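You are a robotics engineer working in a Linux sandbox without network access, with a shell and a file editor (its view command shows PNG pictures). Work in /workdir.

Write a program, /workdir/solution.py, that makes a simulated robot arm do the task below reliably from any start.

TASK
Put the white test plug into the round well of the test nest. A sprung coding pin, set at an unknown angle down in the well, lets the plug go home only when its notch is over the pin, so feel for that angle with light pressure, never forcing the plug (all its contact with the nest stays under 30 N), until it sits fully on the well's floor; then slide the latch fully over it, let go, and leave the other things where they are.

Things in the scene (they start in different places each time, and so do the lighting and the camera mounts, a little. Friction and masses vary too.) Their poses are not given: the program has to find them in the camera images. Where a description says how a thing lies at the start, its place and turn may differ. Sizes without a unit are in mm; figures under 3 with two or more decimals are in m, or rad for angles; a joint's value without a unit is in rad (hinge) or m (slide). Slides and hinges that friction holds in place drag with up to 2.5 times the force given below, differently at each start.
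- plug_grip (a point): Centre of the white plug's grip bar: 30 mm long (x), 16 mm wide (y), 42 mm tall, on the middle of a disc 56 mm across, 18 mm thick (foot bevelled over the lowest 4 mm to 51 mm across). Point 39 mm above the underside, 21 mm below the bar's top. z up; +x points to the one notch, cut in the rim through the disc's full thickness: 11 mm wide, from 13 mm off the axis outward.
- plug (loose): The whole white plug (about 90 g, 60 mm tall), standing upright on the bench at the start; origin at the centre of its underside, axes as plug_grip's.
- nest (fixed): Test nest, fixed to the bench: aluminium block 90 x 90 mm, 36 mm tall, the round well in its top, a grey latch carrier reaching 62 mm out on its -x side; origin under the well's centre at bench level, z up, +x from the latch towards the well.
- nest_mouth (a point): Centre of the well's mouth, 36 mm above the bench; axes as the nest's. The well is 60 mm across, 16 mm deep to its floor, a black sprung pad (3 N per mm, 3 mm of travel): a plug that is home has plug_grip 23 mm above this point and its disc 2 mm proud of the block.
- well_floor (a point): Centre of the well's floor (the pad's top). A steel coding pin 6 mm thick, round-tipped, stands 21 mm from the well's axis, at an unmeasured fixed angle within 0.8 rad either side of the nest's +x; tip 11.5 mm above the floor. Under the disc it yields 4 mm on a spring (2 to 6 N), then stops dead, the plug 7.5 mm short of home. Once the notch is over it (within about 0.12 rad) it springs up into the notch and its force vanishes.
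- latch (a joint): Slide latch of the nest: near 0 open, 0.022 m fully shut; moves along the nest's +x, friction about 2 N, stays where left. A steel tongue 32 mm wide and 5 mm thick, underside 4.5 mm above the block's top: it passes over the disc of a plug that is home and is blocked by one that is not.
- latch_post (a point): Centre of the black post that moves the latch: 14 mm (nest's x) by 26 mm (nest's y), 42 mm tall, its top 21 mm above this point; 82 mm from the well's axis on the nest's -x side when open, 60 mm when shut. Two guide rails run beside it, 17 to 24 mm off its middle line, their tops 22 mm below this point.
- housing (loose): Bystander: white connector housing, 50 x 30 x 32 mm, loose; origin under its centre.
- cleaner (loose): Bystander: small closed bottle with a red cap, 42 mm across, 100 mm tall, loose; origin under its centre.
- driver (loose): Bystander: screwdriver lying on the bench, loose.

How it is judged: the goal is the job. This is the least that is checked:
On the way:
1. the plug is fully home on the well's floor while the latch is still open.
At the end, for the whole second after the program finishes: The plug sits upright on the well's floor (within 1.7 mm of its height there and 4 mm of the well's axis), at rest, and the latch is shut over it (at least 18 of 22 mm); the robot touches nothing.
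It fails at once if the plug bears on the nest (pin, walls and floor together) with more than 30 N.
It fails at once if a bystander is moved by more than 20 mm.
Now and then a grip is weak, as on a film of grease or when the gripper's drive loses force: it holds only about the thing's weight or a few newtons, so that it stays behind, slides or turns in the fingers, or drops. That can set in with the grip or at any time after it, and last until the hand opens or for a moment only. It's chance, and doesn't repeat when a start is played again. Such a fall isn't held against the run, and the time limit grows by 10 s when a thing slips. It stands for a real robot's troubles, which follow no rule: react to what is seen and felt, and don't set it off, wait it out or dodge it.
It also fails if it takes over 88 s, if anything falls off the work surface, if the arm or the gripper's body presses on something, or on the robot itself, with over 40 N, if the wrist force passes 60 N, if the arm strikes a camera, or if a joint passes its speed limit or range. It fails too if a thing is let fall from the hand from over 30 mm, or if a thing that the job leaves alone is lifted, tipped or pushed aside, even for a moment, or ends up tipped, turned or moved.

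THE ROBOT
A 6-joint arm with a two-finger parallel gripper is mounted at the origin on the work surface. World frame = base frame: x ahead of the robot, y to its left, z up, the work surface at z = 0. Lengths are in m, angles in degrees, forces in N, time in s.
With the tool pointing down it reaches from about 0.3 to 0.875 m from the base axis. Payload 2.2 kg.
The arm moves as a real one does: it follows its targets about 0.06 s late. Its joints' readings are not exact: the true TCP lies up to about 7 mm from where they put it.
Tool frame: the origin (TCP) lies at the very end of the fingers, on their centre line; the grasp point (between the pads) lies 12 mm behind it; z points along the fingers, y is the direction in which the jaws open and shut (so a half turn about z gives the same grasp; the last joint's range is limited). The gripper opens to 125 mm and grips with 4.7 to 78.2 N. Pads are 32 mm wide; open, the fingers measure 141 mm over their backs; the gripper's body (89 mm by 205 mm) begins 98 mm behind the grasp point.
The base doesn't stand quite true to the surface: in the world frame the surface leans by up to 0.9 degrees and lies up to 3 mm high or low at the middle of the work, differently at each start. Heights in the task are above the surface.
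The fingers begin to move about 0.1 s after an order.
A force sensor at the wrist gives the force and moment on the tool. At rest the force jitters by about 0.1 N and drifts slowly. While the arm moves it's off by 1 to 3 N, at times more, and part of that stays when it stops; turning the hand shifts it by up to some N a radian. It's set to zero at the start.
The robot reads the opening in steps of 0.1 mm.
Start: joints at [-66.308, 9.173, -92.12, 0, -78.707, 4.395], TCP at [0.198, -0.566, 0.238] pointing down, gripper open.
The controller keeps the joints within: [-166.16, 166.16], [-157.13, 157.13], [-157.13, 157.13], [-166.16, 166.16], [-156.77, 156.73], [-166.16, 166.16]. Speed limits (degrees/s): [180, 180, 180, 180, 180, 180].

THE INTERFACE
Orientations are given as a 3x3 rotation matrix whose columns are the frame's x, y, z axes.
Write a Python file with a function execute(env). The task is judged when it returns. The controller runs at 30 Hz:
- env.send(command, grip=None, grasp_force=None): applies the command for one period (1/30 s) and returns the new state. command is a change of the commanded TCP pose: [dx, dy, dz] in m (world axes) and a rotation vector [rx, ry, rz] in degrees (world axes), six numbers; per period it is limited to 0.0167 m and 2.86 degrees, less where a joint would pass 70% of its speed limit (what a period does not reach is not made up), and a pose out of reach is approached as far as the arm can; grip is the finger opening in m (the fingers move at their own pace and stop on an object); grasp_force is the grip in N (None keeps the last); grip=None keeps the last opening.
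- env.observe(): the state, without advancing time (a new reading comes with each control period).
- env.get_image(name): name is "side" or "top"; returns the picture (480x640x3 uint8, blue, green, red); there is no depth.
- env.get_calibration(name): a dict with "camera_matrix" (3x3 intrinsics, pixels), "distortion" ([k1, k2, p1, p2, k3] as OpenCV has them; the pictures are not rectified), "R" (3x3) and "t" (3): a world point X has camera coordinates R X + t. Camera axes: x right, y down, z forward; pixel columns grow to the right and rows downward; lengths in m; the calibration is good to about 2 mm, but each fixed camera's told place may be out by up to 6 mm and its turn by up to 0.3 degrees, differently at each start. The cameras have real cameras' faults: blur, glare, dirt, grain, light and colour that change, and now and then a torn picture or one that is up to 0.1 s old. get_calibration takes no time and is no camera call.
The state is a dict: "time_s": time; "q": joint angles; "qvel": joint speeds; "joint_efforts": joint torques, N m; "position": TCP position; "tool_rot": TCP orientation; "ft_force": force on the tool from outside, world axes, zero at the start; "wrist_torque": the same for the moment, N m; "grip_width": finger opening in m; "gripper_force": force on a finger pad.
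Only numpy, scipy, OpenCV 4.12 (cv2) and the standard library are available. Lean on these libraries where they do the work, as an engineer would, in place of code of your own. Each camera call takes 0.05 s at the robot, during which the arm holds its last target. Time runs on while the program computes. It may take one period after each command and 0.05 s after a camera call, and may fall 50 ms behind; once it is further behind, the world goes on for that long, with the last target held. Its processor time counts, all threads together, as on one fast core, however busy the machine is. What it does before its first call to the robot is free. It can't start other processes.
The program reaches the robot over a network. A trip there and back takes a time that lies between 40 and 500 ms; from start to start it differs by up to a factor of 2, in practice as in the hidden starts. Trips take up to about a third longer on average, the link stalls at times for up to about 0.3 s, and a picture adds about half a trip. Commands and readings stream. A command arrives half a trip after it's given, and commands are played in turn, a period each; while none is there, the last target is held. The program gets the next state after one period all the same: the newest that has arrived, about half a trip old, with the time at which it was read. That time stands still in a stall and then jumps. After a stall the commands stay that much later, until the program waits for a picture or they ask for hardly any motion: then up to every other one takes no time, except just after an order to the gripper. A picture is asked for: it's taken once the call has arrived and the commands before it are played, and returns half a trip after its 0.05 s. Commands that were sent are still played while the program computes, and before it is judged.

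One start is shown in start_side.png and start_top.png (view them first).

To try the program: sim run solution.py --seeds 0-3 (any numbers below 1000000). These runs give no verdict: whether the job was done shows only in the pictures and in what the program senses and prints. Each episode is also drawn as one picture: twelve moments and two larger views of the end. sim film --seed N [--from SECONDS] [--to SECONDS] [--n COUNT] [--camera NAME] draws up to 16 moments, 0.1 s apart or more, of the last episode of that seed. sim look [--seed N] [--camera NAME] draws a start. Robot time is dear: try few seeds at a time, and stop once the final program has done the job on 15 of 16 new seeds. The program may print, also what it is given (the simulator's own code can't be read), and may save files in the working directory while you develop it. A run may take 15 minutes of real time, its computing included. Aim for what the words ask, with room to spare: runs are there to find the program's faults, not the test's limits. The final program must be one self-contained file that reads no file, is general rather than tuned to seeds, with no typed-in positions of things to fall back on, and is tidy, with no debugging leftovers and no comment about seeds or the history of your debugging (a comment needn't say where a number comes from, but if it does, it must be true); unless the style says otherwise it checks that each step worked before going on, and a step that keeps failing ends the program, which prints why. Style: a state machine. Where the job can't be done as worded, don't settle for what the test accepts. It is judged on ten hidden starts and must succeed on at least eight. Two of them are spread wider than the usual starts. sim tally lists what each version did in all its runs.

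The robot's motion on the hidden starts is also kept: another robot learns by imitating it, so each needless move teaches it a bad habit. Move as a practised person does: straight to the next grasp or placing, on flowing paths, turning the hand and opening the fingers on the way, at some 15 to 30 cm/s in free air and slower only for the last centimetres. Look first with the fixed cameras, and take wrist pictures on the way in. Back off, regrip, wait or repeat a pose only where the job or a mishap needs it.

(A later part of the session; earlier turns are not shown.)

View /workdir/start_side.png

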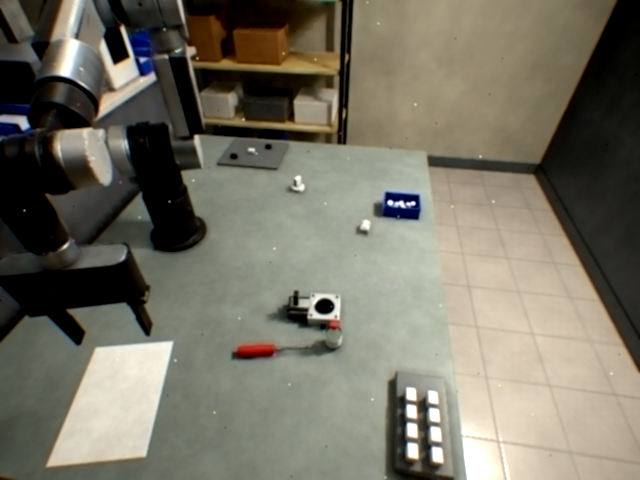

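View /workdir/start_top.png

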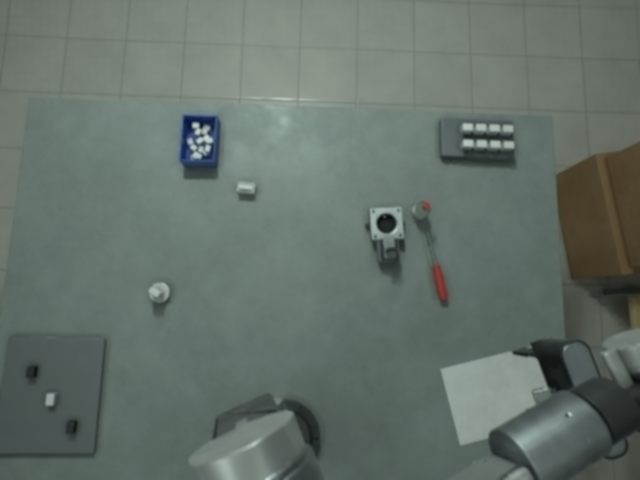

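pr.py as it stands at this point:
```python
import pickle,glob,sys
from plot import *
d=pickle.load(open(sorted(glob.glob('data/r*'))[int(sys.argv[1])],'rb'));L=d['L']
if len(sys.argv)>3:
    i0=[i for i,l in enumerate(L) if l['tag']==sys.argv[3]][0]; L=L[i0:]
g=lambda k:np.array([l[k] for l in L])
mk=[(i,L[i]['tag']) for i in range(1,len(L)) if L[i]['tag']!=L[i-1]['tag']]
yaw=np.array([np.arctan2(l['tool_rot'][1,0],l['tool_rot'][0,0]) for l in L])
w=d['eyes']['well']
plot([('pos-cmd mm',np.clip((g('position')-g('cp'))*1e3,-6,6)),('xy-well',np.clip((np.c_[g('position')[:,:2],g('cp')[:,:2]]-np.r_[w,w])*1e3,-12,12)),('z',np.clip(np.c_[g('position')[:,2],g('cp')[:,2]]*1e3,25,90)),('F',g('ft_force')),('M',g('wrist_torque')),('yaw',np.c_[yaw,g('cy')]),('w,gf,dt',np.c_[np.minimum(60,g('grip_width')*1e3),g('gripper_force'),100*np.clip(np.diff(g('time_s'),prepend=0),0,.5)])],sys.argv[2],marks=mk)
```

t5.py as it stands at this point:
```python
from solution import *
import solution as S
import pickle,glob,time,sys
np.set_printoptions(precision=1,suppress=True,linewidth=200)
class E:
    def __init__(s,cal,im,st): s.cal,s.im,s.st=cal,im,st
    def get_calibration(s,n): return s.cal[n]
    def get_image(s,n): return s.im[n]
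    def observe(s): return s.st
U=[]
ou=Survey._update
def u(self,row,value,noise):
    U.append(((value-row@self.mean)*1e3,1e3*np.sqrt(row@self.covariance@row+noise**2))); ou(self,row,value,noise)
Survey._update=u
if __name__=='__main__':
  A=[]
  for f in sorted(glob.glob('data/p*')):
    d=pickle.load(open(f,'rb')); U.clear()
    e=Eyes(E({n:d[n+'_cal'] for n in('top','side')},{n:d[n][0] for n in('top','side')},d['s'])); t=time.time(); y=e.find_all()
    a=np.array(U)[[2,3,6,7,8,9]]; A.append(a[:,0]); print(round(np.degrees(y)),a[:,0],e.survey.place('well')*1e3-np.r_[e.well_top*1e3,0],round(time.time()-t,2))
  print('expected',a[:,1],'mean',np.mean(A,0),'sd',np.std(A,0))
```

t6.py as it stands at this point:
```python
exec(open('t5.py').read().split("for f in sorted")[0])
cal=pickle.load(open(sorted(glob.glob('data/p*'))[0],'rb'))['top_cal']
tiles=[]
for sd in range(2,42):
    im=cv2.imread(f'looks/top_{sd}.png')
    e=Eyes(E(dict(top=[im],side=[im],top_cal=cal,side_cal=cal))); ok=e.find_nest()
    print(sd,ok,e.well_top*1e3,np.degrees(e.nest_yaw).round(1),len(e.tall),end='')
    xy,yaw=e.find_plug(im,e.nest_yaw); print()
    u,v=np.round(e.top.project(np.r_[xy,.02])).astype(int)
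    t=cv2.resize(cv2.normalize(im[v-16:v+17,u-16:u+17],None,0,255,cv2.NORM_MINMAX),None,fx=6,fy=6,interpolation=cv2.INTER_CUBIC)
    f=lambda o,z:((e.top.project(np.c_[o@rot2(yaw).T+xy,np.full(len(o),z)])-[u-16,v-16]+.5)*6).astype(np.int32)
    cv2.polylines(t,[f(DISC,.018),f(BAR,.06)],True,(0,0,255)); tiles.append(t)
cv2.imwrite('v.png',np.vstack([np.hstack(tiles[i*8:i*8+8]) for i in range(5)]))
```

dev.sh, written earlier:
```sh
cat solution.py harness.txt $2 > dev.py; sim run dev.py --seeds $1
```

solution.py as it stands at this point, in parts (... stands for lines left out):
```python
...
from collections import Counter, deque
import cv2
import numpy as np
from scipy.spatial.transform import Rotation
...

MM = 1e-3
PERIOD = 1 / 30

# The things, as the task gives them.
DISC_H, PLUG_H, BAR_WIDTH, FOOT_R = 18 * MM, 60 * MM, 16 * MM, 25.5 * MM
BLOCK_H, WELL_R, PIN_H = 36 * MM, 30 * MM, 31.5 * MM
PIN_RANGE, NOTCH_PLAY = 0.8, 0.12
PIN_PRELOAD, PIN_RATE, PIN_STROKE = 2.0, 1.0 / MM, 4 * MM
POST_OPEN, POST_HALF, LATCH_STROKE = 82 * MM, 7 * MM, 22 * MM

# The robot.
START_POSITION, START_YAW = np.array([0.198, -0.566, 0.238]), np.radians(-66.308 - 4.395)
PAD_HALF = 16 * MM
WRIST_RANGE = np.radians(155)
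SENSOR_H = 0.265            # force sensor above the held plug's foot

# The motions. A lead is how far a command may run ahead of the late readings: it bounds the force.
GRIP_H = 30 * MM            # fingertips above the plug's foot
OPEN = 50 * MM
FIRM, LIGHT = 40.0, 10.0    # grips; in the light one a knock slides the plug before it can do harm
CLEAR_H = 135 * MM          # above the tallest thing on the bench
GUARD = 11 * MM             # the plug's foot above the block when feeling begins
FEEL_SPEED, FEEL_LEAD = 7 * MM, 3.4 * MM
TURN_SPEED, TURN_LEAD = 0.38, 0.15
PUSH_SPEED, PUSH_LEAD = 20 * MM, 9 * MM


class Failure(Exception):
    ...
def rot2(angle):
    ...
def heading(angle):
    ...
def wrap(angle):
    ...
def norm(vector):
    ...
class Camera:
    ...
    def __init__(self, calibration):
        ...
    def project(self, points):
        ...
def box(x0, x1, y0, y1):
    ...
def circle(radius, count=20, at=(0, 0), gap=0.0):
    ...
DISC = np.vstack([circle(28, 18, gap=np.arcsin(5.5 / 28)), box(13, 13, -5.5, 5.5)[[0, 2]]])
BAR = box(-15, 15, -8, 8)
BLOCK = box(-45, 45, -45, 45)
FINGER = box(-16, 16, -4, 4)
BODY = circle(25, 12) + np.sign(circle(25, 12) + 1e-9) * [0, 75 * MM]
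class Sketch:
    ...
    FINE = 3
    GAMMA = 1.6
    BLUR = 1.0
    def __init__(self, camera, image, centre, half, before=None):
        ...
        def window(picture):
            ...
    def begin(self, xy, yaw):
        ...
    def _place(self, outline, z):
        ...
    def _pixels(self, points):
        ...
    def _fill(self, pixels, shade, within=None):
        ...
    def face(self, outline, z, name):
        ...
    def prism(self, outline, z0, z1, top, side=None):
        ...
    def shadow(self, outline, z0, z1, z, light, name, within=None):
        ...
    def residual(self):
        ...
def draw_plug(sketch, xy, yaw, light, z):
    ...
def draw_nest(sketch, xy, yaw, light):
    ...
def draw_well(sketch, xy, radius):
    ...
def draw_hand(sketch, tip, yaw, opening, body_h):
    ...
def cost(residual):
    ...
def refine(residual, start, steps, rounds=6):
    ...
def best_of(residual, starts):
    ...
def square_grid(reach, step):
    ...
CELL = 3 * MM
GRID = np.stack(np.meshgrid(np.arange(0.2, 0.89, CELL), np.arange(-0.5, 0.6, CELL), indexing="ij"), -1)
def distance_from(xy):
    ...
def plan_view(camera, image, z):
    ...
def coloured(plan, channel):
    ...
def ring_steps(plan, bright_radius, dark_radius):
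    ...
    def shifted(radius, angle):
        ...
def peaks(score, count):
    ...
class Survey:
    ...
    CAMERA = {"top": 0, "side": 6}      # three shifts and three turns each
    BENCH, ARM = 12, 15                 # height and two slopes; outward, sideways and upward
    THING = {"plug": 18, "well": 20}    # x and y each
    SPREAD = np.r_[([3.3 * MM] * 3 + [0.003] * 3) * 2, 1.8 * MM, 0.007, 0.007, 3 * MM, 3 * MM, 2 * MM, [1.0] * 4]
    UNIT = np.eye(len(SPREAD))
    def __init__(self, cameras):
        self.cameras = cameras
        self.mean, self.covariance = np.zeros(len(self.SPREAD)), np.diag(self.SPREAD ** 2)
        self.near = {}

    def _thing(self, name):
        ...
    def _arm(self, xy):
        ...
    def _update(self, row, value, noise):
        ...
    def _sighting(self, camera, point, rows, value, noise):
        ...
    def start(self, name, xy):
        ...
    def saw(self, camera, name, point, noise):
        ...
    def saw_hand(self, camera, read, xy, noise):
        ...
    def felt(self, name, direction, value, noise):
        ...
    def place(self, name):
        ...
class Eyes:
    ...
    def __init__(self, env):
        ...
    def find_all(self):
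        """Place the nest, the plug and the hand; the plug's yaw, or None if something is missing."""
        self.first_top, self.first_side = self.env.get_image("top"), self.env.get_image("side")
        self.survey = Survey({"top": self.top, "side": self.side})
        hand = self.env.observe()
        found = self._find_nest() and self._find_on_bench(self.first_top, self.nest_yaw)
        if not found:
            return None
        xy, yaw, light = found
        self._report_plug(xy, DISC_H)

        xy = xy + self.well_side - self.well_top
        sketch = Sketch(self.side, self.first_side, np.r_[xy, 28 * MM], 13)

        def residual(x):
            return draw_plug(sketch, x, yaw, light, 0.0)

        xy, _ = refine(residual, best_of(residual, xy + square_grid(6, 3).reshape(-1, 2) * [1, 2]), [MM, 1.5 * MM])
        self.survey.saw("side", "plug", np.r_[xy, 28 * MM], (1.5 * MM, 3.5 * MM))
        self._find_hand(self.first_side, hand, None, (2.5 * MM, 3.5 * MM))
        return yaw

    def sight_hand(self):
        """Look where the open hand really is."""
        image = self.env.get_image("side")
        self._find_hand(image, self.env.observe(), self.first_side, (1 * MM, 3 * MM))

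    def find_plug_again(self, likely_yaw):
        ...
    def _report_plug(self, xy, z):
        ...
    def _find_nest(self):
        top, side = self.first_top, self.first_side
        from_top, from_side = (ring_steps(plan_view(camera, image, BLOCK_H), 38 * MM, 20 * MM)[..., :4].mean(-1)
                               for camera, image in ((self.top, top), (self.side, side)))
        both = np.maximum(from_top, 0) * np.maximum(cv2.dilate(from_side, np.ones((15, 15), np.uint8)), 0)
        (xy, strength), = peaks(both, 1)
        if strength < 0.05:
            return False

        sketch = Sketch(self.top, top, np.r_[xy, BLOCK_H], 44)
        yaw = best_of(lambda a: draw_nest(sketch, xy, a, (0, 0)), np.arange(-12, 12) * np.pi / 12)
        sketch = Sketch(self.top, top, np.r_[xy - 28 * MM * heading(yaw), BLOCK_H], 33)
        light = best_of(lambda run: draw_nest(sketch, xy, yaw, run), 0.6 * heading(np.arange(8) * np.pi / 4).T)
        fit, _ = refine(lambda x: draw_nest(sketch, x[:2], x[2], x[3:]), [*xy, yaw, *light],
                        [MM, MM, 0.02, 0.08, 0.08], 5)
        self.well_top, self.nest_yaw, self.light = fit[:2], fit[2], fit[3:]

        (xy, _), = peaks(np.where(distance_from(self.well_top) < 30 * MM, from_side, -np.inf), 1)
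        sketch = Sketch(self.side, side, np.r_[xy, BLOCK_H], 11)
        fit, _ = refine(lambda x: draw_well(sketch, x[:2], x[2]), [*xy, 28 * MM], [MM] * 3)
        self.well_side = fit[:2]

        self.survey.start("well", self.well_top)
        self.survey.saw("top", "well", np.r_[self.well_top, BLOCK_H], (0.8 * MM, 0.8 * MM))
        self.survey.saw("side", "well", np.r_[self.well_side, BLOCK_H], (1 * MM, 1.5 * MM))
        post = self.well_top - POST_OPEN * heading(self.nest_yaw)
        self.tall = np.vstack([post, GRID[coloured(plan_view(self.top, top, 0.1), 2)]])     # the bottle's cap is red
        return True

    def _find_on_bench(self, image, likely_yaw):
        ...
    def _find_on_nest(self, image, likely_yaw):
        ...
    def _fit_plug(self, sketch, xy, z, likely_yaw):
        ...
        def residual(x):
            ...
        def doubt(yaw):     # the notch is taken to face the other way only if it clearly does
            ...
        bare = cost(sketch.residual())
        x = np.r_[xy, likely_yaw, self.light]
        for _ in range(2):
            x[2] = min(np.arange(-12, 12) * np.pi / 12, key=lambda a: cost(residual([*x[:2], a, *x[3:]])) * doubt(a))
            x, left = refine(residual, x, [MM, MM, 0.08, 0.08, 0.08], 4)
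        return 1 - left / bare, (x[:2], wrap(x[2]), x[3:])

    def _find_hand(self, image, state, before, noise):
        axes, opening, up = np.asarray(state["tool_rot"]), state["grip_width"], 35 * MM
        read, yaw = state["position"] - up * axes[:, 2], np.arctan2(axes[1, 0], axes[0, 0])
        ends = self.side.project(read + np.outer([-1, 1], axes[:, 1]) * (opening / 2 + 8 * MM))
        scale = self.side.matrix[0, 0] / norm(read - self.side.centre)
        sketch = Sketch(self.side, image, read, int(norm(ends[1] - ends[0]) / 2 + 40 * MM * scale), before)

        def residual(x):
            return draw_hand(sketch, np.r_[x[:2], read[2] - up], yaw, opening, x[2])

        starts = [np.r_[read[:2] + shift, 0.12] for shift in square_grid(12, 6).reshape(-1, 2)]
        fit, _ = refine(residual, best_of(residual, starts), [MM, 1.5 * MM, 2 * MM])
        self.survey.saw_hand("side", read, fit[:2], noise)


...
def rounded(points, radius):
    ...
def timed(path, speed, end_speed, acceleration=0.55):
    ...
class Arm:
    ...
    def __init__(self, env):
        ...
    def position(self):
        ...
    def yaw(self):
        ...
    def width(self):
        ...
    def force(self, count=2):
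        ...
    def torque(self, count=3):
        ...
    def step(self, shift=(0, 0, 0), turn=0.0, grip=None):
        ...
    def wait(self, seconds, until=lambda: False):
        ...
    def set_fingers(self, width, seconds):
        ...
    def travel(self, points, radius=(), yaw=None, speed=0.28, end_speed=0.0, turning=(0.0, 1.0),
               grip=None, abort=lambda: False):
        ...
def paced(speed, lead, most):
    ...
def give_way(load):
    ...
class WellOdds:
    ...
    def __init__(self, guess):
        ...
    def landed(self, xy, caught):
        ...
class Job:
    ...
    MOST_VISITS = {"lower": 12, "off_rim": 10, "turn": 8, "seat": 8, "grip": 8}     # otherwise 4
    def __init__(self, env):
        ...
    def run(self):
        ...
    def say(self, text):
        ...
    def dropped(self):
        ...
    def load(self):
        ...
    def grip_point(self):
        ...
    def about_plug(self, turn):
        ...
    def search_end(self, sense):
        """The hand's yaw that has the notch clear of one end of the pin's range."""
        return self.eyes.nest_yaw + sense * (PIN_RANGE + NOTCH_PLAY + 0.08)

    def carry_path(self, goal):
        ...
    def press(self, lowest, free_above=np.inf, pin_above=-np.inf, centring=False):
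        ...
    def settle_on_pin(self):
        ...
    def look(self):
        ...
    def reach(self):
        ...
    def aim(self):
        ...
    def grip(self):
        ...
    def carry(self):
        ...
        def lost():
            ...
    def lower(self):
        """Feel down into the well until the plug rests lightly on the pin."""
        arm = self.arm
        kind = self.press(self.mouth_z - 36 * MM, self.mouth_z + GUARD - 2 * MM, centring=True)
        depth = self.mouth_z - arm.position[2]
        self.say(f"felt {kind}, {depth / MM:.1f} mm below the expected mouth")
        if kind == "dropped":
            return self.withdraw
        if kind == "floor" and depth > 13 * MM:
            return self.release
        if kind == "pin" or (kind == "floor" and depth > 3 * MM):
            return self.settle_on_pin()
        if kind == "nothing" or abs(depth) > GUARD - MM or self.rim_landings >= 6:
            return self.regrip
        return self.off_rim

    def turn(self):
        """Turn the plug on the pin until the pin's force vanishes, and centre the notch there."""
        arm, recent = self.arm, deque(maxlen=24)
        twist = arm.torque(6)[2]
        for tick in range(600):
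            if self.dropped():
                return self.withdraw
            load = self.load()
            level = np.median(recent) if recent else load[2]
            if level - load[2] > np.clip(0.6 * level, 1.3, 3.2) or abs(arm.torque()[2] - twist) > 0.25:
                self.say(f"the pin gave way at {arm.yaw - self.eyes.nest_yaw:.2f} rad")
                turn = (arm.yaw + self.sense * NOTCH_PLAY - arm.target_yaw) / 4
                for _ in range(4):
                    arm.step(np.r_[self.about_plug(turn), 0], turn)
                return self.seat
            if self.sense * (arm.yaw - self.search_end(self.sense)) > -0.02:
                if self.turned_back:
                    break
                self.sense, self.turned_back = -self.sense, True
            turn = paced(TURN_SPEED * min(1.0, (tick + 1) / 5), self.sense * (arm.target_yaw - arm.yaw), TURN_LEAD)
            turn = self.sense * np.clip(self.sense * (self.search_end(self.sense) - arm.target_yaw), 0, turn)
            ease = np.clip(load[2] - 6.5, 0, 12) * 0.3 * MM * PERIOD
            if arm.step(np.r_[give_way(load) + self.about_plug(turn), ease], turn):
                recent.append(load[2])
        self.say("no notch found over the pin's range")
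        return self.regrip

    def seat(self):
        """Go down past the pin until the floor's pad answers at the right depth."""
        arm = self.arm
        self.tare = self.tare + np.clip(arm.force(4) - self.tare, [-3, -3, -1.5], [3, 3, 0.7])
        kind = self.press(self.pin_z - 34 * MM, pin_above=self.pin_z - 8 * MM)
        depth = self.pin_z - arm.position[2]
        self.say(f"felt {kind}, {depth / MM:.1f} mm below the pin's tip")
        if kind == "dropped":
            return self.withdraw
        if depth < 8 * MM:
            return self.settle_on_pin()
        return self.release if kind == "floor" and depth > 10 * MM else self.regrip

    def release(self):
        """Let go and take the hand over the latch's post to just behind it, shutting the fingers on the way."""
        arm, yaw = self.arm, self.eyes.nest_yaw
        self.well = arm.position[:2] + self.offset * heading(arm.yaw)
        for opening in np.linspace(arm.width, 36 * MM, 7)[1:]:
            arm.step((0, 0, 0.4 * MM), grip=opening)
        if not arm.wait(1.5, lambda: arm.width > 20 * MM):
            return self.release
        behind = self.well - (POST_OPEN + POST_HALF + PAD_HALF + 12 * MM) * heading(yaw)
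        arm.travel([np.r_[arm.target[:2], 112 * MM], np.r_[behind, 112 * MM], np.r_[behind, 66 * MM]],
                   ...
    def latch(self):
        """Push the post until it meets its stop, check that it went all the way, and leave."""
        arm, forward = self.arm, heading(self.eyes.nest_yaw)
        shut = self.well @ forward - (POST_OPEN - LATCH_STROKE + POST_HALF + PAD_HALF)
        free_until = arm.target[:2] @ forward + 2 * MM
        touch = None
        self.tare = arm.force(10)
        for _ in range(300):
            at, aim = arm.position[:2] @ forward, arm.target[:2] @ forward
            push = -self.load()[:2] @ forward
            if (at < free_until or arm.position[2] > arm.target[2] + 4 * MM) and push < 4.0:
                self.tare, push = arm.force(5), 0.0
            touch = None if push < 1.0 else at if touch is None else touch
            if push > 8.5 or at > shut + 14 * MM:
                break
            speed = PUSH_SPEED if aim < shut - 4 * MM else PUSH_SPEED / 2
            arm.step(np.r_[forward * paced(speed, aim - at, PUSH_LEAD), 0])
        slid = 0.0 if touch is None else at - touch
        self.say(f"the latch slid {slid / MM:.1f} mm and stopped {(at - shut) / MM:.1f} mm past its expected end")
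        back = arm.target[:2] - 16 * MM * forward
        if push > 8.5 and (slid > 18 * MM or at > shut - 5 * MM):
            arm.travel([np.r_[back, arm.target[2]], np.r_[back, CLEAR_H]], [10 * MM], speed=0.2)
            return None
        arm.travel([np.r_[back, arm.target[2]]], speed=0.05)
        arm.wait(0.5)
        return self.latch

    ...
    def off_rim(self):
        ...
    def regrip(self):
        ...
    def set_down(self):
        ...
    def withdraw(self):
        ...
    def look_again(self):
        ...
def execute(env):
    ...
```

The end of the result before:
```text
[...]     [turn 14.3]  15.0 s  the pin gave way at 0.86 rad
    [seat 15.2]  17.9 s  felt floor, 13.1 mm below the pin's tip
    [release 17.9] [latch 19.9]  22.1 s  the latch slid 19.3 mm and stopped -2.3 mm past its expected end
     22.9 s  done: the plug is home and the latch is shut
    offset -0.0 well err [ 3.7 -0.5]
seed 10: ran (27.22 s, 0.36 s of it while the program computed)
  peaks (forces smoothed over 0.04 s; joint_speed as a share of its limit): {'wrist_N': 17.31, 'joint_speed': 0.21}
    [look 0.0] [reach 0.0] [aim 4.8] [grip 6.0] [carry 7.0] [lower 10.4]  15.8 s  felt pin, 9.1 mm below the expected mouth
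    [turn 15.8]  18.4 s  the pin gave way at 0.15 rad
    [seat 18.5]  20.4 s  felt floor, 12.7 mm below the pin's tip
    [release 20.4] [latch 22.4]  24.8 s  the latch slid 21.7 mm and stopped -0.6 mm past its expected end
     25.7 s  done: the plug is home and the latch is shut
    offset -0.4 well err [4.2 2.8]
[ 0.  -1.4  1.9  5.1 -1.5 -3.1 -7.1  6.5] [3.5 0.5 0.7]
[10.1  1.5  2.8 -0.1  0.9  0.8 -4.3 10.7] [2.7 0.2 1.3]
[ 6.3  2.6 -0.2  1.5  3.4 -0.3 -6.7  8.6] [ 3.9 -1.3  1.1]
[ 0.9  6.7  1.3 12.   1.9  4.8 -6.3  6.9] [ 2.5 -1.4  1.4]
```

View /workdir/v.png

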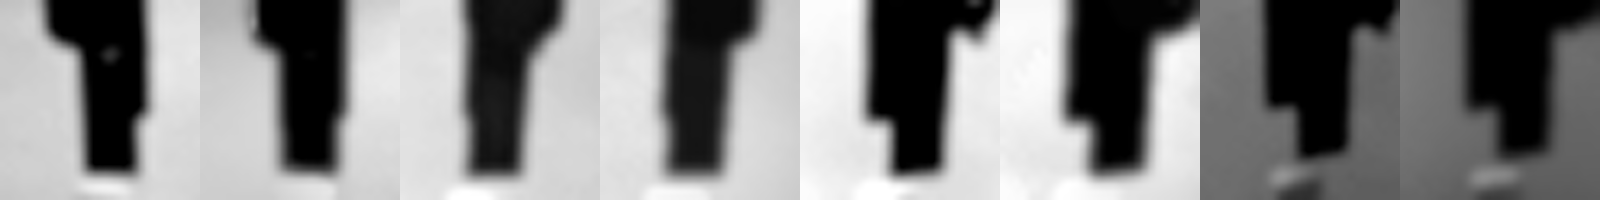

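```bash
cd /workdir; python pr.py -2 v0.png lower; python pr.py -1 v1.png lower
```

View /workdir/v0.png

View /workdir/v1.png

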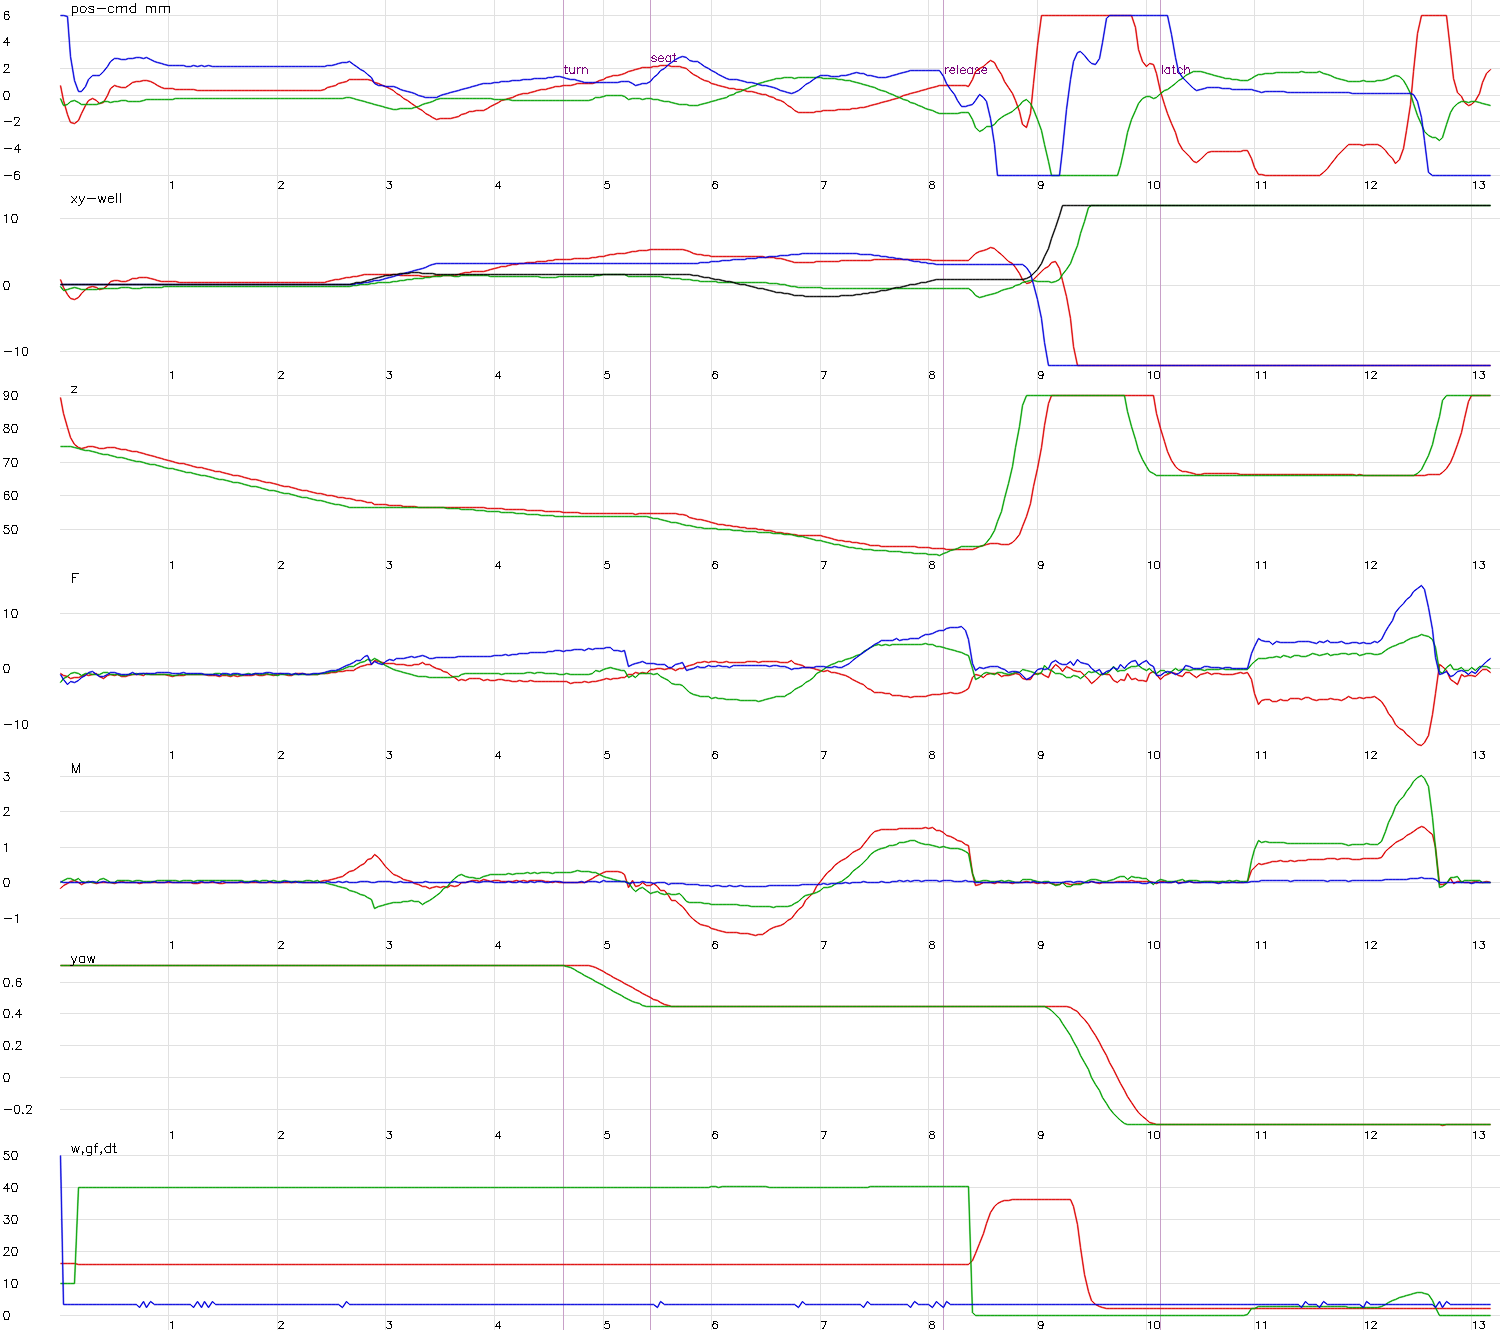

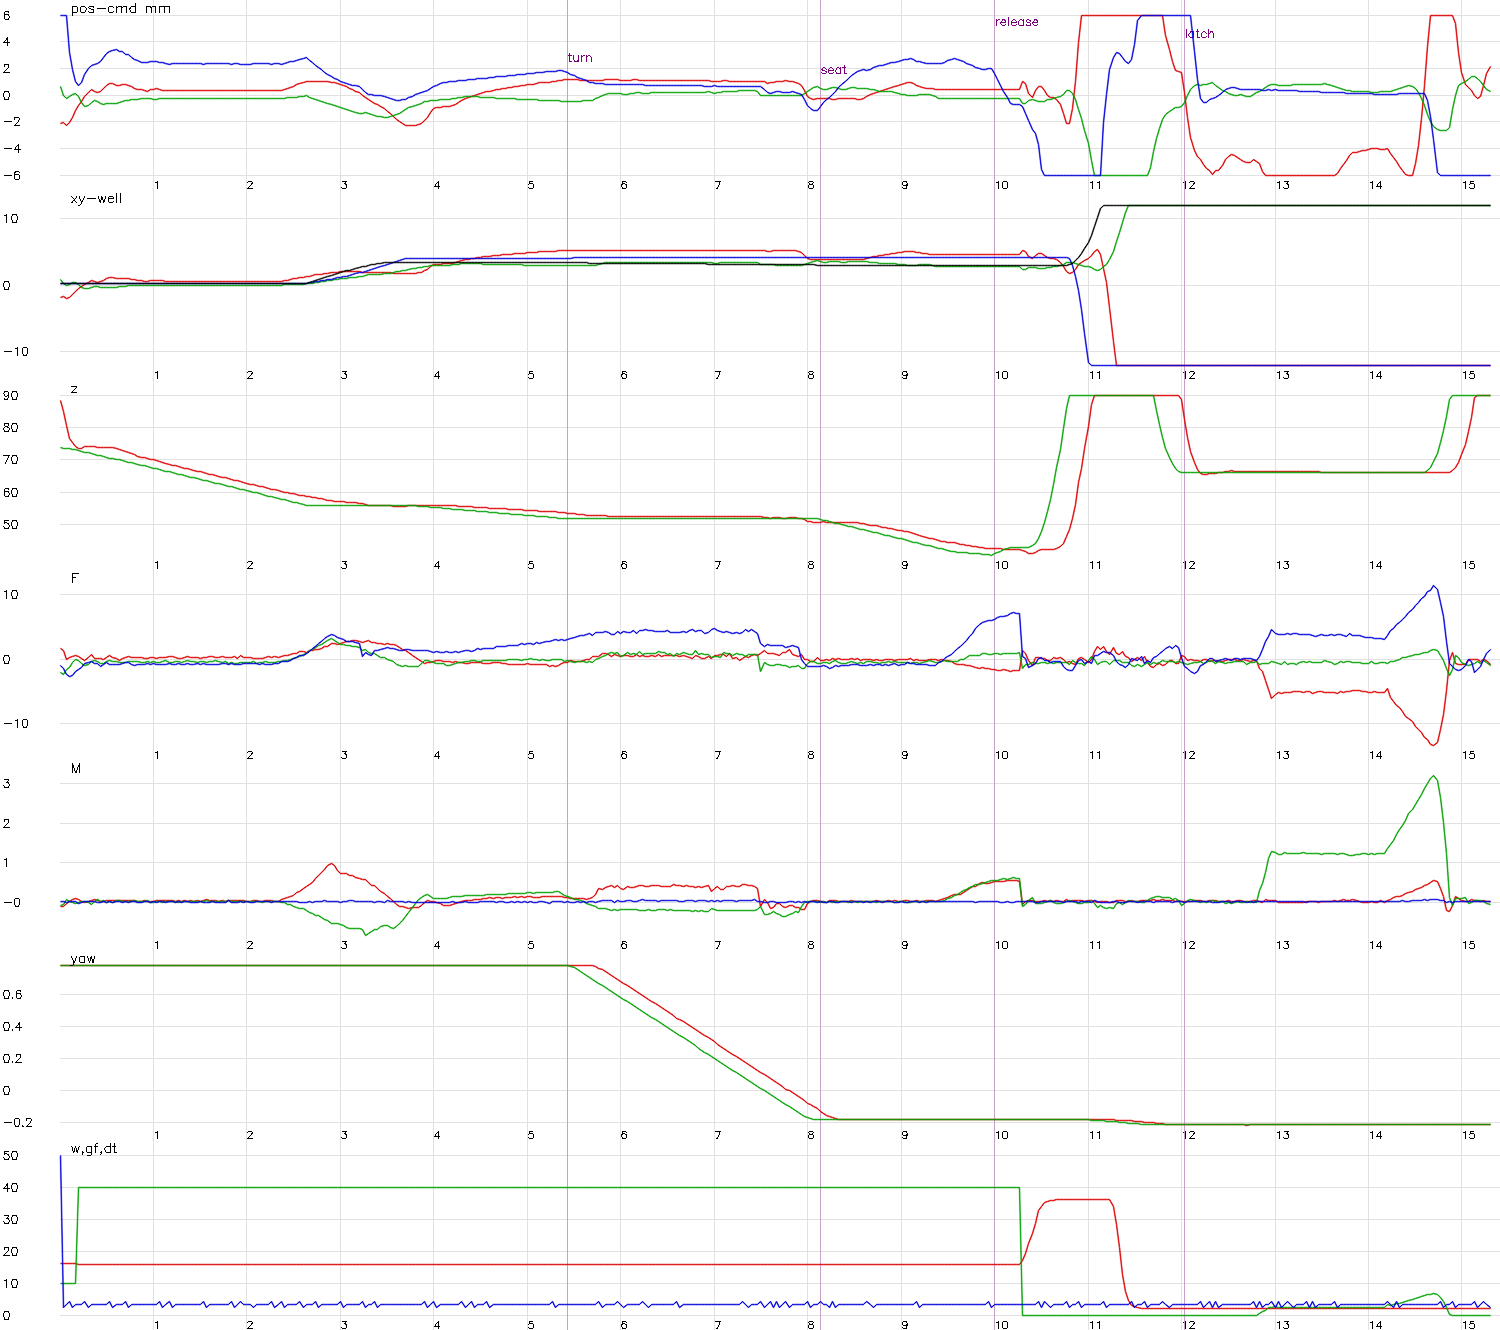

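```bash
cd /workdir; cat > ed.py <<'E'
s=open('solution.py').read()
def cut(a,b,new=''):
    global s
    i=s.index(a); j=s.index(b,i); s=s[:i]+new+s[j:]
def rep(a,b):
    global s
    assert s.count(a)==1,(s.count(a),a); s=s.replace(a,b)
def save(): open('solution.py','w').write(s)
E
python - <<'E'
exec(open('ed.py').read())
rep("PIN_RANGE, NOTCH_PLAY = 0.8, 0.12","PIN_RANGE, NOTCH_PLAY, NOTCH_HALF = 0.8, 0.12, np.arcsin(5.5 / 21)")
rep("(PIN_RANGE + NOTCH_PLAY + 0.08)","(PIN_RANGE + NOTCH_HALF)")
cut("    def turn(self):","    def seat(self):",'''    def turn(self):
        """Turn the plug on the pin until the notch is over it.

        The pin's force falls by about half at the notch's edge and vanishes when the pin springs free.
        """
        arm, recent = self.arm, deque(maxlen=24)
        twist, edge, centre = arm.torque(6)[2], None, None
        for tick in range(600):
            if self.dropped():
                return self.withdraw
            load = self.load()
            level = np.median(recent) if recent else load[2]
            fall, past = level - load[2], 0.0 if edge is None else self.sense * (arm.yaw - edge)
            if abs(arm.torque()[2] - twist) > 0.3:      # the pin is already against the notch's far side
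                centre = arm.yaw - self.sense * NOTCH_PLAY
            elif edge is None:
                edge = arm.yaw if fall > max(1.1, 0.28 * level) else None
            elif fall < 0.6:
                edge = None
            elif past > 0.06 and load[2] < 0.2 * level:
                centre = arm.yaw + self.sense * 0.9 * NOTCH_PLAY
            elif past > NOTCH_HALF - 0.8 * NOTCH_PLAY:
                centre = edge + self.sense * NOTCH_HALF
            if centre is not None:
                self.say(f"the notch is at {centre - self.eyes.nest_yaw:.2f} rad")
                turn = (centre - arm.target_yaw) / 4
                for _ in range(4):
                    arm.step(np.r_[self.about_plug(turn), 0], turn)
                return self.seat

            end = self.search_end(self.sense)
            if edge is None and self.sense * (arm.yaw - end) > -0.02:
                if self.turned_back:
                    break
                self.sense, self.turned_back = -self.sense, True
            stop = end if edge is None else edge + self.sense * NOTCH_HALF
            pace = paced(TURN_SPEED * min(1.0, (tick + 1) / 5), self.sense * (arm.target_yaw - arm.yaw), TURN_LEAD)
            turn = self.sense * np.clip(self.sense * (stop - arm.target_yaw), 0, pace)
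            ease = np.clip(load[2] - 6.5, 0, 12) * 0.3 * MM * PERIOD
            if arm.step(np.r_[give_way(load) + self.about_plug(turn), ease], turn) and edge is None:
                recent.append(load[2])
        self.say("no notch found over the pin's range")
        return self.regrip

''')
save()
E
sed -i 's/sim run dev.py --seeds $1/sim run dev.py --seeds $1 | grep -v -e drawn -e " run$" -e printed/' dev.sh; sh dev.sh 100-103; sh dev.sh 104-107
```

```text
seed 100: ran (27.65 s, 0.65 s of it while the program computed)
  peaks (forces smoothed over 0.04 s; joint_speed as a share of its limit): {'wrist_N': 16.92, 'joint_speed': 0.43}
    [look 0.0] [reach 0.0] [aim 5.0] [grip 6.2] [carry 7.3] [lower 10.2]  13.8 s  felt pin, 4.2 mm below the expected mouth
    [turn 13.8]  18.7 s  the notch is at 0.77 rad
    [seat 18.9]  20.7 s  felt floor, 12.8 mm below the pin's tip
    [release 20.7] [latch 22.8]  25.2 s  the latch slid 20.3 mm and stopped -0.7 mm past its expected end
     26.1 s  done: the plug is home and the latch is shut
    offset -4.4 well err [1.4 3.7]
seed 101: ran (22.83 s, 0.65 s of it while the program computed)
  peaks (forces smoothed over 0.04 s; joint_speed as a share of its limit): {'wrist_N': 17.6, 'joint_speed': 0.2}
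    [look 0.0] [reach 0.0] [aim 5.2] [grip 6.4] [carry 7.4] [lower 10.1]  12.1 s  felt pin, -1.8 mm below the expected mouth
    [turn 12.1]  14.3 s  the notch is at -0.24 rad
    [seat 14.4]  16.5 s  felt floor, 13.6 mm below the pin's tip
    [release 16.5] [latch 18.4]  20.5 s  the latch slid 18.8 mm and stopped -3.0 mm past its expected end
     21.3 s  done: the plug is home and the latch is shut
    offset -0.7 well err [ 0.5 -0.2]
seed 102: ran (24.77 s, 0.51 s of it while the program computed)
  peaks (forces smoothed over 0.04 s; joint_speed as a share of its limit): {'wrist_N': 15.05, 'joint_speed': 0.25}
    [look 0.0] [reach 0.0] [aim 4.6] [grip 5.8] [carry 6.7] [lower 8.7]  12.5 s  felt pin, 4.9 mm below the expected mouth
    [turn 12.5]  16.2 s  the notch is at 0.35 rad
    [seat 16.4]  18.3 s  felt floor, 12.9 mm below the pin's tip
    [release 18.3] [latch 20.2]  22.4 s  the latch slid 20.7 mm and stopped -0.8 mm past its expected end
     23.3 s  done: the plug is home and the latch is shut
    offset -2.8 well err [-1.5  2.1]
seed 103: ran (25.66 s, 0.58 s of it while the program computed)
  peaks (forces smoothed over 0.04 s; joint_speed as a share of its limit): {'wrist_N': 15.1, 'joint_speed': 0.25}
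    [look 0.0] [reach 0.0] [aim 4.6] [grip 5.8] [carry 6.7] [lower 9.6]  12.6 s  felt pin, 5.6 mm below the expected mouth
    [turn 12.6]  16.9 s  the notch is at 0.55 rad
    [seat 17.0]  19.1 s  felt floor, 13.4 mm below the pin's tip
    [release 19.1] [latch 21.1]  23.4 s  the latch slid 21.7 mm and stopped 0.7 mm past its expected end
     24.2 s  done: the plug is home and the latch is shut
    offset -0.6 well err [1.3 0.7]
seed 104: ran (27.65 s, 1.14 s of it while the program computed)
  peaks (forces smoothed over 0.04 s; joint_speed as a share of its limit): {'wrist_N': 19.0, 'joint_speed': 0.2}
    [look 0.0] [reach 0.0] [aim 5.5] [grip 6.7] [carry 7.7] [lower 10.5]  14.2 s  felt pin, 9.8 mm below the expected mouth
    [turn 14.2]  17.2 s  the notch is at -0.07 rad
    [seat 17.4]  20.1 s  felt floor, 12.5 mm below the pin's tip
    [release 20.1] [latch 22.1]  25.1 s  the latch slid 19.9 mm and stopped 4.3 mm past its expected end
     26.0 s  done: the plug is home and the latch is shut
    offset 2.8 well err [-1.2  2.4]
seed 105: ran (23.42 s, 0.66 s of it while the program computed)
  peaks (forces smoothed over 0.04 s; joint_speed as a share of its limit): {'wrist_N': 16.72, 'joint_speed': 0.26}
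    [look 0.0] [reach 0.0] [aim 4.7] [grip 5.8] [carry 6.8] [lower 8.5]  12.3 s  felt pin, 6.3 mm below the expected mouth
    [turn 12.3]  15.0 s  the notch is at -0.05 rad
    [seat 15.2]  17.0 s  felt floor, 12.6 mm below the pin's tip
    [release 17.0] [latch 19.0]  21.1 s  the latch slid 21.6 mm and stopped -2.6 mm past its expected end
     21.9 s  done: the plug is home and the latch is shut
    offset -0.6 well err [ 0.3 -1.1]
seed 106: ran (26.72 s, 0.51 s of it while the program computed)
  peaks (forces smoothed over 0.04 s; joint_speed as a share of its limit): {'wrist_N': 18.21, 'joint_speed': 0.39}
    [look 0.0] [reach 0.0] [aim 4.6] [grip 6.0] [carry 7.0] [lower 9.5]  12.6 s  felt pin, 5.8 mm below the expected mouth
    [turn 12.6]  17.6 s  the notch is at 0.80 rad
    [seat 17.7]  19.9 s  felt floor, 13.1 mm below the pin's tip
    [release 19.9] [latch 22.1]  24.3 s  the latch slid 21.6 mm and stopped -2.0 mm past its expected end
     25.2 s  done: the plug is home and the latch is shut
    offset -2.3 well err [0.5 3.3]
seed 107: ran (24.04 s, 0.57 s of it while the program computed)
  peaks (forces smoothed over 0.04 s; joint_speed as a share of its limit): {'wrist_N': 13.52, 'joint_speed': 0.41}
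    [look 0.0] [reach 0.0] [aim 4.6] [grip 5.7] [carry 6.6] [lower 9.2]  12.5 s  felt pin, 2.7 mm below the expected mouth
    [turn 12.5]  15.2 s  the notch is at 0.01 rad
    [seat 15.4]  17.4 s  felt floor, 13.2 mm below the pin's tip
    [release 17.4] [latch 19.3]  21.8 s  the latch slid 21.8 mm and stopped 1.0 mm past its expected end
     22.6 s  done: the plug is home and the latch is shut
    offset -0.3 well err [0.1 1.7]
```

```bash
cd /workdir; cat > t11.py <<'E'
from t5 import *
import copy
R=[]
for f in sorted(glob.glob('data/r*'))[5:]:
    d=pickle.load(open(f,'rb'));P=d['P'];L=d['L'];J=d['job']
    if len(P)!=3 or J['well'] is None or sum(L[i]['tag']=='grip' and L[i-1]['tag']!='grip' for i in range(len(L)))>1: continue
    calls=[]
    for m in('start','saw','saw_hand'):
        def mk(m,o=getattr(Survey,m)):
            def g(self,*a): calls.append((m,copy.deepcopy(a))); o(self,*a)
            return g,o
        g,o=mk(m); setattr(Survey,m,g); globals()['o_'+m]=o
    env=E(d['cal'],{'top':P[0]['im'],'side':P[1]['im']},P[1]['st']); e=Eyes(env); e.find_all()
    env.im['side']=P[2]['im']; env.st=P[2]['st']; e.sight_hand()
    for m in('start','saw','saw_hand'): setattr(Survey,m,globals()['o_'+m])
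    G=[l for l in L if l['tag']=='grip']; g=G[-1]; yaw=g['cy']
    k=[i for i,l in enumerate(G) if .03<l['gripper_force']<20]; aside=0
    if k:
        rest=np.mean([l['wrist_torque'] for l in G[k[0]-5:k[0]]],0); aside=np.clip(np.median([(G[i]['wrist_torque']-rest)[:2]@heading(yaw) for i in k])/.04,-1,1)*max(0,(G[k[0]]['grip_width']-.016)/2-.0003)
    S_=[l for l in L if l['tag']=='seat'][-1]
    La=[l for l in L if l['tag']=='latch']; fw=heading(e.nest_yaw); F0=La[10]['ft_force']
    at=[l['position'][:2]@fw for l in La if -(l['ft_force']-F0)[:2]@fw>8.5][0]
    R.append(dict(cams=e.survey.cameras,calls=calls,gp=g['position'],yaw=yaw,aside=aside,sp=S_['position'],sy=S_['cy'],fw=fw,wx=at+.083))
pickle.dump(R,open('surv.pkl','wb'))
E
python t11.py; cat > t12.py <<'E'
from t5 import *
R=pickle.load(open('surv.pkl','rb'))
def ev(mean=(0,0,0),sp=None,start=1,vert=3,show=False):
    o=[]
    for r in R:
        s=Survey(r['cams']); s.mean[15:18]=np.array(mean)*MM
        if sp: s.covariance[15:18,15:18]=np.diag((np.array(sp)*MM)**2)
        nh=0
        for m,a in r['calls']:
            if m=='saw_hand':
                nh+=1; a=a[:3]+((np.array(a[3])*start) if nh==1 else (a[3][0],vert*MM),)
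            getattr(s,m)(*a)
        l=heading(r['yaw']+np.pi/2); s.felt('plug',l,r['gp'][:2]@l+r['aside'],MM)
        p,w=s.place('plug'),s.place('well'); dx=(p-r['gp'])[:2]@heading(r['yaw'])
        e=r['sp'][:2]+dx*heading(r['sy'])-w[:2]
        o.append(np.r_[e,r['wx']-w[:2]@r['fw'],(r['sp'][2]-r['gp'][2]-.0178)-(w[2]-p[2]),r['sp'][2]-r['gp'][2]-.0178,r['aside']]*1e3)
    o=np.array(o)
    if show: print(o)
    print(mean,sp,start,vert,'mean',o.mean(0),'sd',o.std(0))
ev(show=True)
for m in((3,0,0),(4,0,3),(5,0,3)):
    for st in(1,100):
        for v in (3,100): ev(m,None,st,v)
ev((4,0,3),(2,2,2));ev((4,-2,3),(2,2,2));ev((4,0,3),(1,1,1))
E
python t12.py
```

```text
[[ 1.5  4.  -2.6 -2.5 -4.2  4.2]
 [ 0.4 -0.2  0.4  3.4  3.6  6.4]
 [ 3.7 -0.5  1.4 -3.2 -3.   3.5]
 [ 4.2  2.8  2.9 -3.2 -5.9  2.1]
 [ 0.5 -0.2 -2.6  5.6  2.1  5.3]
 [-1.5  1.9 -2.5 -2.  -2.2  8.2]
 [ 1.3  0.7  2.2  0.7 -0.2 -0.1]
 [ 1.4  3.7 -0.3 -0.5 -1.2  7.2]
 [ 0.3 -1.1 -2.4  0.4  0.1  0. ]
 [ 0.1  1.7  1.3  0.9  1.2  9.9]
 [ 0.3  2.8 -1.6 -1.  -3.6  5.1]
 [-1.2  2.4  2.5 -6.  -3.6  7.8]]
(0, 0, 0) None 1 3 mean [ 0.9  1.5 -0.1 -0.6 -1.4  5. ] sd [1.6 1.7 2.1 3.  2.7 3. ]
(3, 0, 0) None 1 3 mean [ 1.2  1.3  0.3 -0.6 -1.4  5. ] sd [1.6 1.8 2.2 3.  2.7 3. ]
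(3, 0, 0) None 1 100 mean [ 0.8  0.1 -0.1 -0.2 -1.4  5. ] sd [1.6 1.6 2.  3.  2.7 3. ]
(3, 0, 0) None 100 3 mean [ 1.5  1.3  0.6 -0.6 -1.4  5. ] sd [2.  2.1 2.5 3.  2.7 3. ]
(3, 0, 0) None 100 100 mean [ 1.5 -0.5  0.8 -0.1 -1.4  5. ] sd [1.9 1.4 2.5 3.  2.7 3. ]
(4, 0, 3) None 1 3 mean [ 1.5  0.3  0.7 -0.3 -1.4  5. ] sd [1.7 1.6 2.1 3.  2.7 3. ]
(4, 0, 3) None 1 100 mean [ 1.3 -0.2  0.5 -0.1 -1.4  5. ] sd [1.7 1.5 2.  3.  2.7 3. ]
(4, 0, 3) None 100 3 mean [ 1.5 -0.1  0.9 -0.4 -1.4  5. ] sd [2.  1.5 2.5 3.  2.7 3. ]
(4, 0, 3) None 100 100 mean [ 1.6 -0.8  1.  -0.2 -1.4  5. ] sd [2.  1.4 2.5 3.  2.7 3. ]
(5, 0, 3) None 1 3 mean [ 1.6  0.1  0.9 -0.3 -1.4  5. ] sd [1.7 1.6 2.1 3.  2.7 3. ]
(5, 0, 3) None 1 100 mean [ 1.4 -0.3  0.7 -0.1 -1.4  5. ] sd [1.7 1.5 2.  3.  2.7 3. ]
(5, 0, 3) None 100 3 mean [ 1.6 -0.4  1.  -0.4 -1.4  5. ] sd [2.  1.6 2.5 3.  2.7 3. ]
(5, 0, 3) None 100 100 mean [ 1.7 -1.2  1.1 -0.2 -1.4  5. ] sd [2.  1.4 2.5 3.  2.7 3. ]
(4, 0, 3) (2, 2, 2) 1 3 mean [ 1.7  0.3  1.  -0.3 -1.4  5. ] sd [1.7 1.6 2.1 3.  2.7 3. ]
(4, -2, 3) (2, 2, 2) 1 3 mean [ 1.   0.   0.4 -0.4 -1.4  5. ] sd [1.6 1.6 2.  3.  2.7 3. ]
(4, 0, 3) (1, 1, 1) 1 3 mean [ 1.9  0.6  1.1 -0.4 -1.4  5. ] sd [1.8 1.7 2.2 3.  2.7 3. ]
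```

```bash
cd /workdir; python - <<'E'
exec(open('ed.py').read())
rep("        self.near = {}\n","        self.mean[self.ARM] = 3 * MM        # this arm stands further out than it reads, on average\n        self.near = {}\n")
rep("self._find_hand(self.first_side, hand, None, (2.5 * MM, 3.5 * MM))","self._find_hand(self.first_side, hand, None, 2.5 * MM)")
rep("self.first_side, (1 * MM, 3 * MM))","self.first_side, 1 * MM)")
rep('''self.survey.saw_hand("side", read, fit[:2], noise)''','''self.survey.saw_hand("side", read, fit[:2], (noise, 30 * MM))''')
rep('''    def _find_hand(self, image, state, before, noise):
''','''    def _find_hand(self, image, state, before, noise):
        """Fit the dark hand's outline. Glare shortens the fingers, so only their sideways place is trusted."""
''')
rep("GUARD = 11 * MM ","GUARD = 13 * MM ")
rep("np.maximum(cv2.dilate(from_side, np.ones((15, 15), np.uint8)), 0)","(0.2 + cv2.dilate(np.maximum(from_side, 0), np.ones((15, 15), np.uint8)))")
rep("(xy, _), = peaks(np.where(distance_from(self.well_top)","(xy, strength), = peaks(np.where(distance_from(self.well_top)")
rep('''        self.survey.saw("side", "well", np.r_[self.well_side, BLOCK_H], (1 * MM, 1.5 * MM))
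''','''        doubt = 1 if strength > 0.35 else 8     # a faint well is partly hidden
        self.survey.saw("side", "well", np.r_[self.well_side, BLOCK_H], (doubt * MM, doubt * 1.5 * MM))
''')
rep('''        if kind == "floor" and depth > 13 * MM:
            return self.release
        if kind == "pin" or (kind == "floor" and depth > 3 * MM):
            return self.settle_on_pin()
        if kind == "nothing" or abs(depth) > GUARD - MM or self.rim_landings >= 6:''','''        if kind == "pin" or (kind == "floor" and 3 * MM < depth < 13 * MM):
            return self.settle_on_pin()
        if kind == "nothing" or abs(depth) > GUARD - 2 * MM or self.rim_landings >= 6:''')
rep("(slid > 18 * MM or at > shut - 5 * MM)","(slid > 17 * MM or at > shut - 6 * MM)")
save()
E
seq 200 379 | xargs -P 1 -I{} sh -c 'p=$(sim look --seed {} --camera top | awk "{print \$2}"); mv $p looks/top_{}.png' 
cat > t6.py <<'E'
from t5 import *
cal=pickle.load(open(sorted(glob.glob('data/p*'))[0],'rb'))['top_cal']
F=[];of=Eyes._fit_plug
def fp(self,*a): r=of(self,*a); F.append(r); return r
Eyes._fit_plug=fp
out=[]
for f in sorted(glob.glob('looks/top_*')):
    im=cv2.imread(f); F.clear()
    e=Eyes(E(dict(top=cal,side=cal),None,None)); e.first_top=e.first_side=im; e.survey=Survey(dict(top=e.top,side=e.side))
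    ok=e._find_nest(); r=e._find_on_bench(im,e.nest_yaw) if ok else None
    sh=[x[0] for x in F if x[1] is r]
    out.append((sh[0] if sh else 0,f,ok,e.well_top,e.nest_yaw,r,[round(x[0],2) for x in F],im))
out.sort(key=lambda o:o[0])
for o in out[:12]: print(round(o[0],2),o[1],o[2],o[5] and (o[5][0]*1e3,round(np.degrees(o[5][1]))),o[6])
A=np.array([np.r_[o[3]*1e3,np.degrees(o[4]),o[5][0]*1e3,np.degrees(o[5][1])] for o in out if o[5]]); print(len(A),len(out),A.min(0),A.max(0))
T=[]
for o in out[:12]:
    im=o[7].copy()
    if o[5]: cv2.circle(im,tuple(int(x) for x in e.top.project(np.r_[o[5][0],.02])),18,(0,0,255))
    T.append(im[110:370,80:480])
cv2.imwrite('v.png',np.vstack([np.hstack(T[i:i+4]) for i in(0,4,8)]))
E
OMP_NUM_THREADS=1 python t6.py
```

View /workdir/v.png

```text
0.84 looks/top_20.png True (array([425., 373.]), 0) [0.84, 0.75, 0.39, 0.36]
0.86 looks/top_262.png True (array([434.9, 180.1]), -23) [0.86]
0.88 looks/top_11.png True (array([390.2, 189. ]), 39) [0.88]
0.88 looks/top_200.png True (array([404. , 213.6]), -2) [0.88]
0.89 looks/top_201.png True (array([564.9, 262.7]), 45) [0.89]
0.89 looks/top_267.png True (array([608. , 292.6]), -30) [0.89]
0.9 looks/top_332.png True (array([686.8, 133.9]), 1) [0.9]
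0.9 looks/top_6.png True (array([518.7, 196.3]), -15) [0.9]
0.9 looks/top_234.png True (array([667. ,  22.2]), -15) [0.9]
0.9 looks/top_247.png True (array([541.3, 296.5]), -6) [0.9]
0.9 looks/top_223.png True (array([492.9, 294.5]), 45) [0.9]
0.91 looks/top_351.png True (array([451.2,  97.4]), 18) [0.91]
220 220 [ 441.7 -313.4  -18.   342.    -3.1  -46.2] [729.5  41.9  17.6 691.2 373.   56. ]
```

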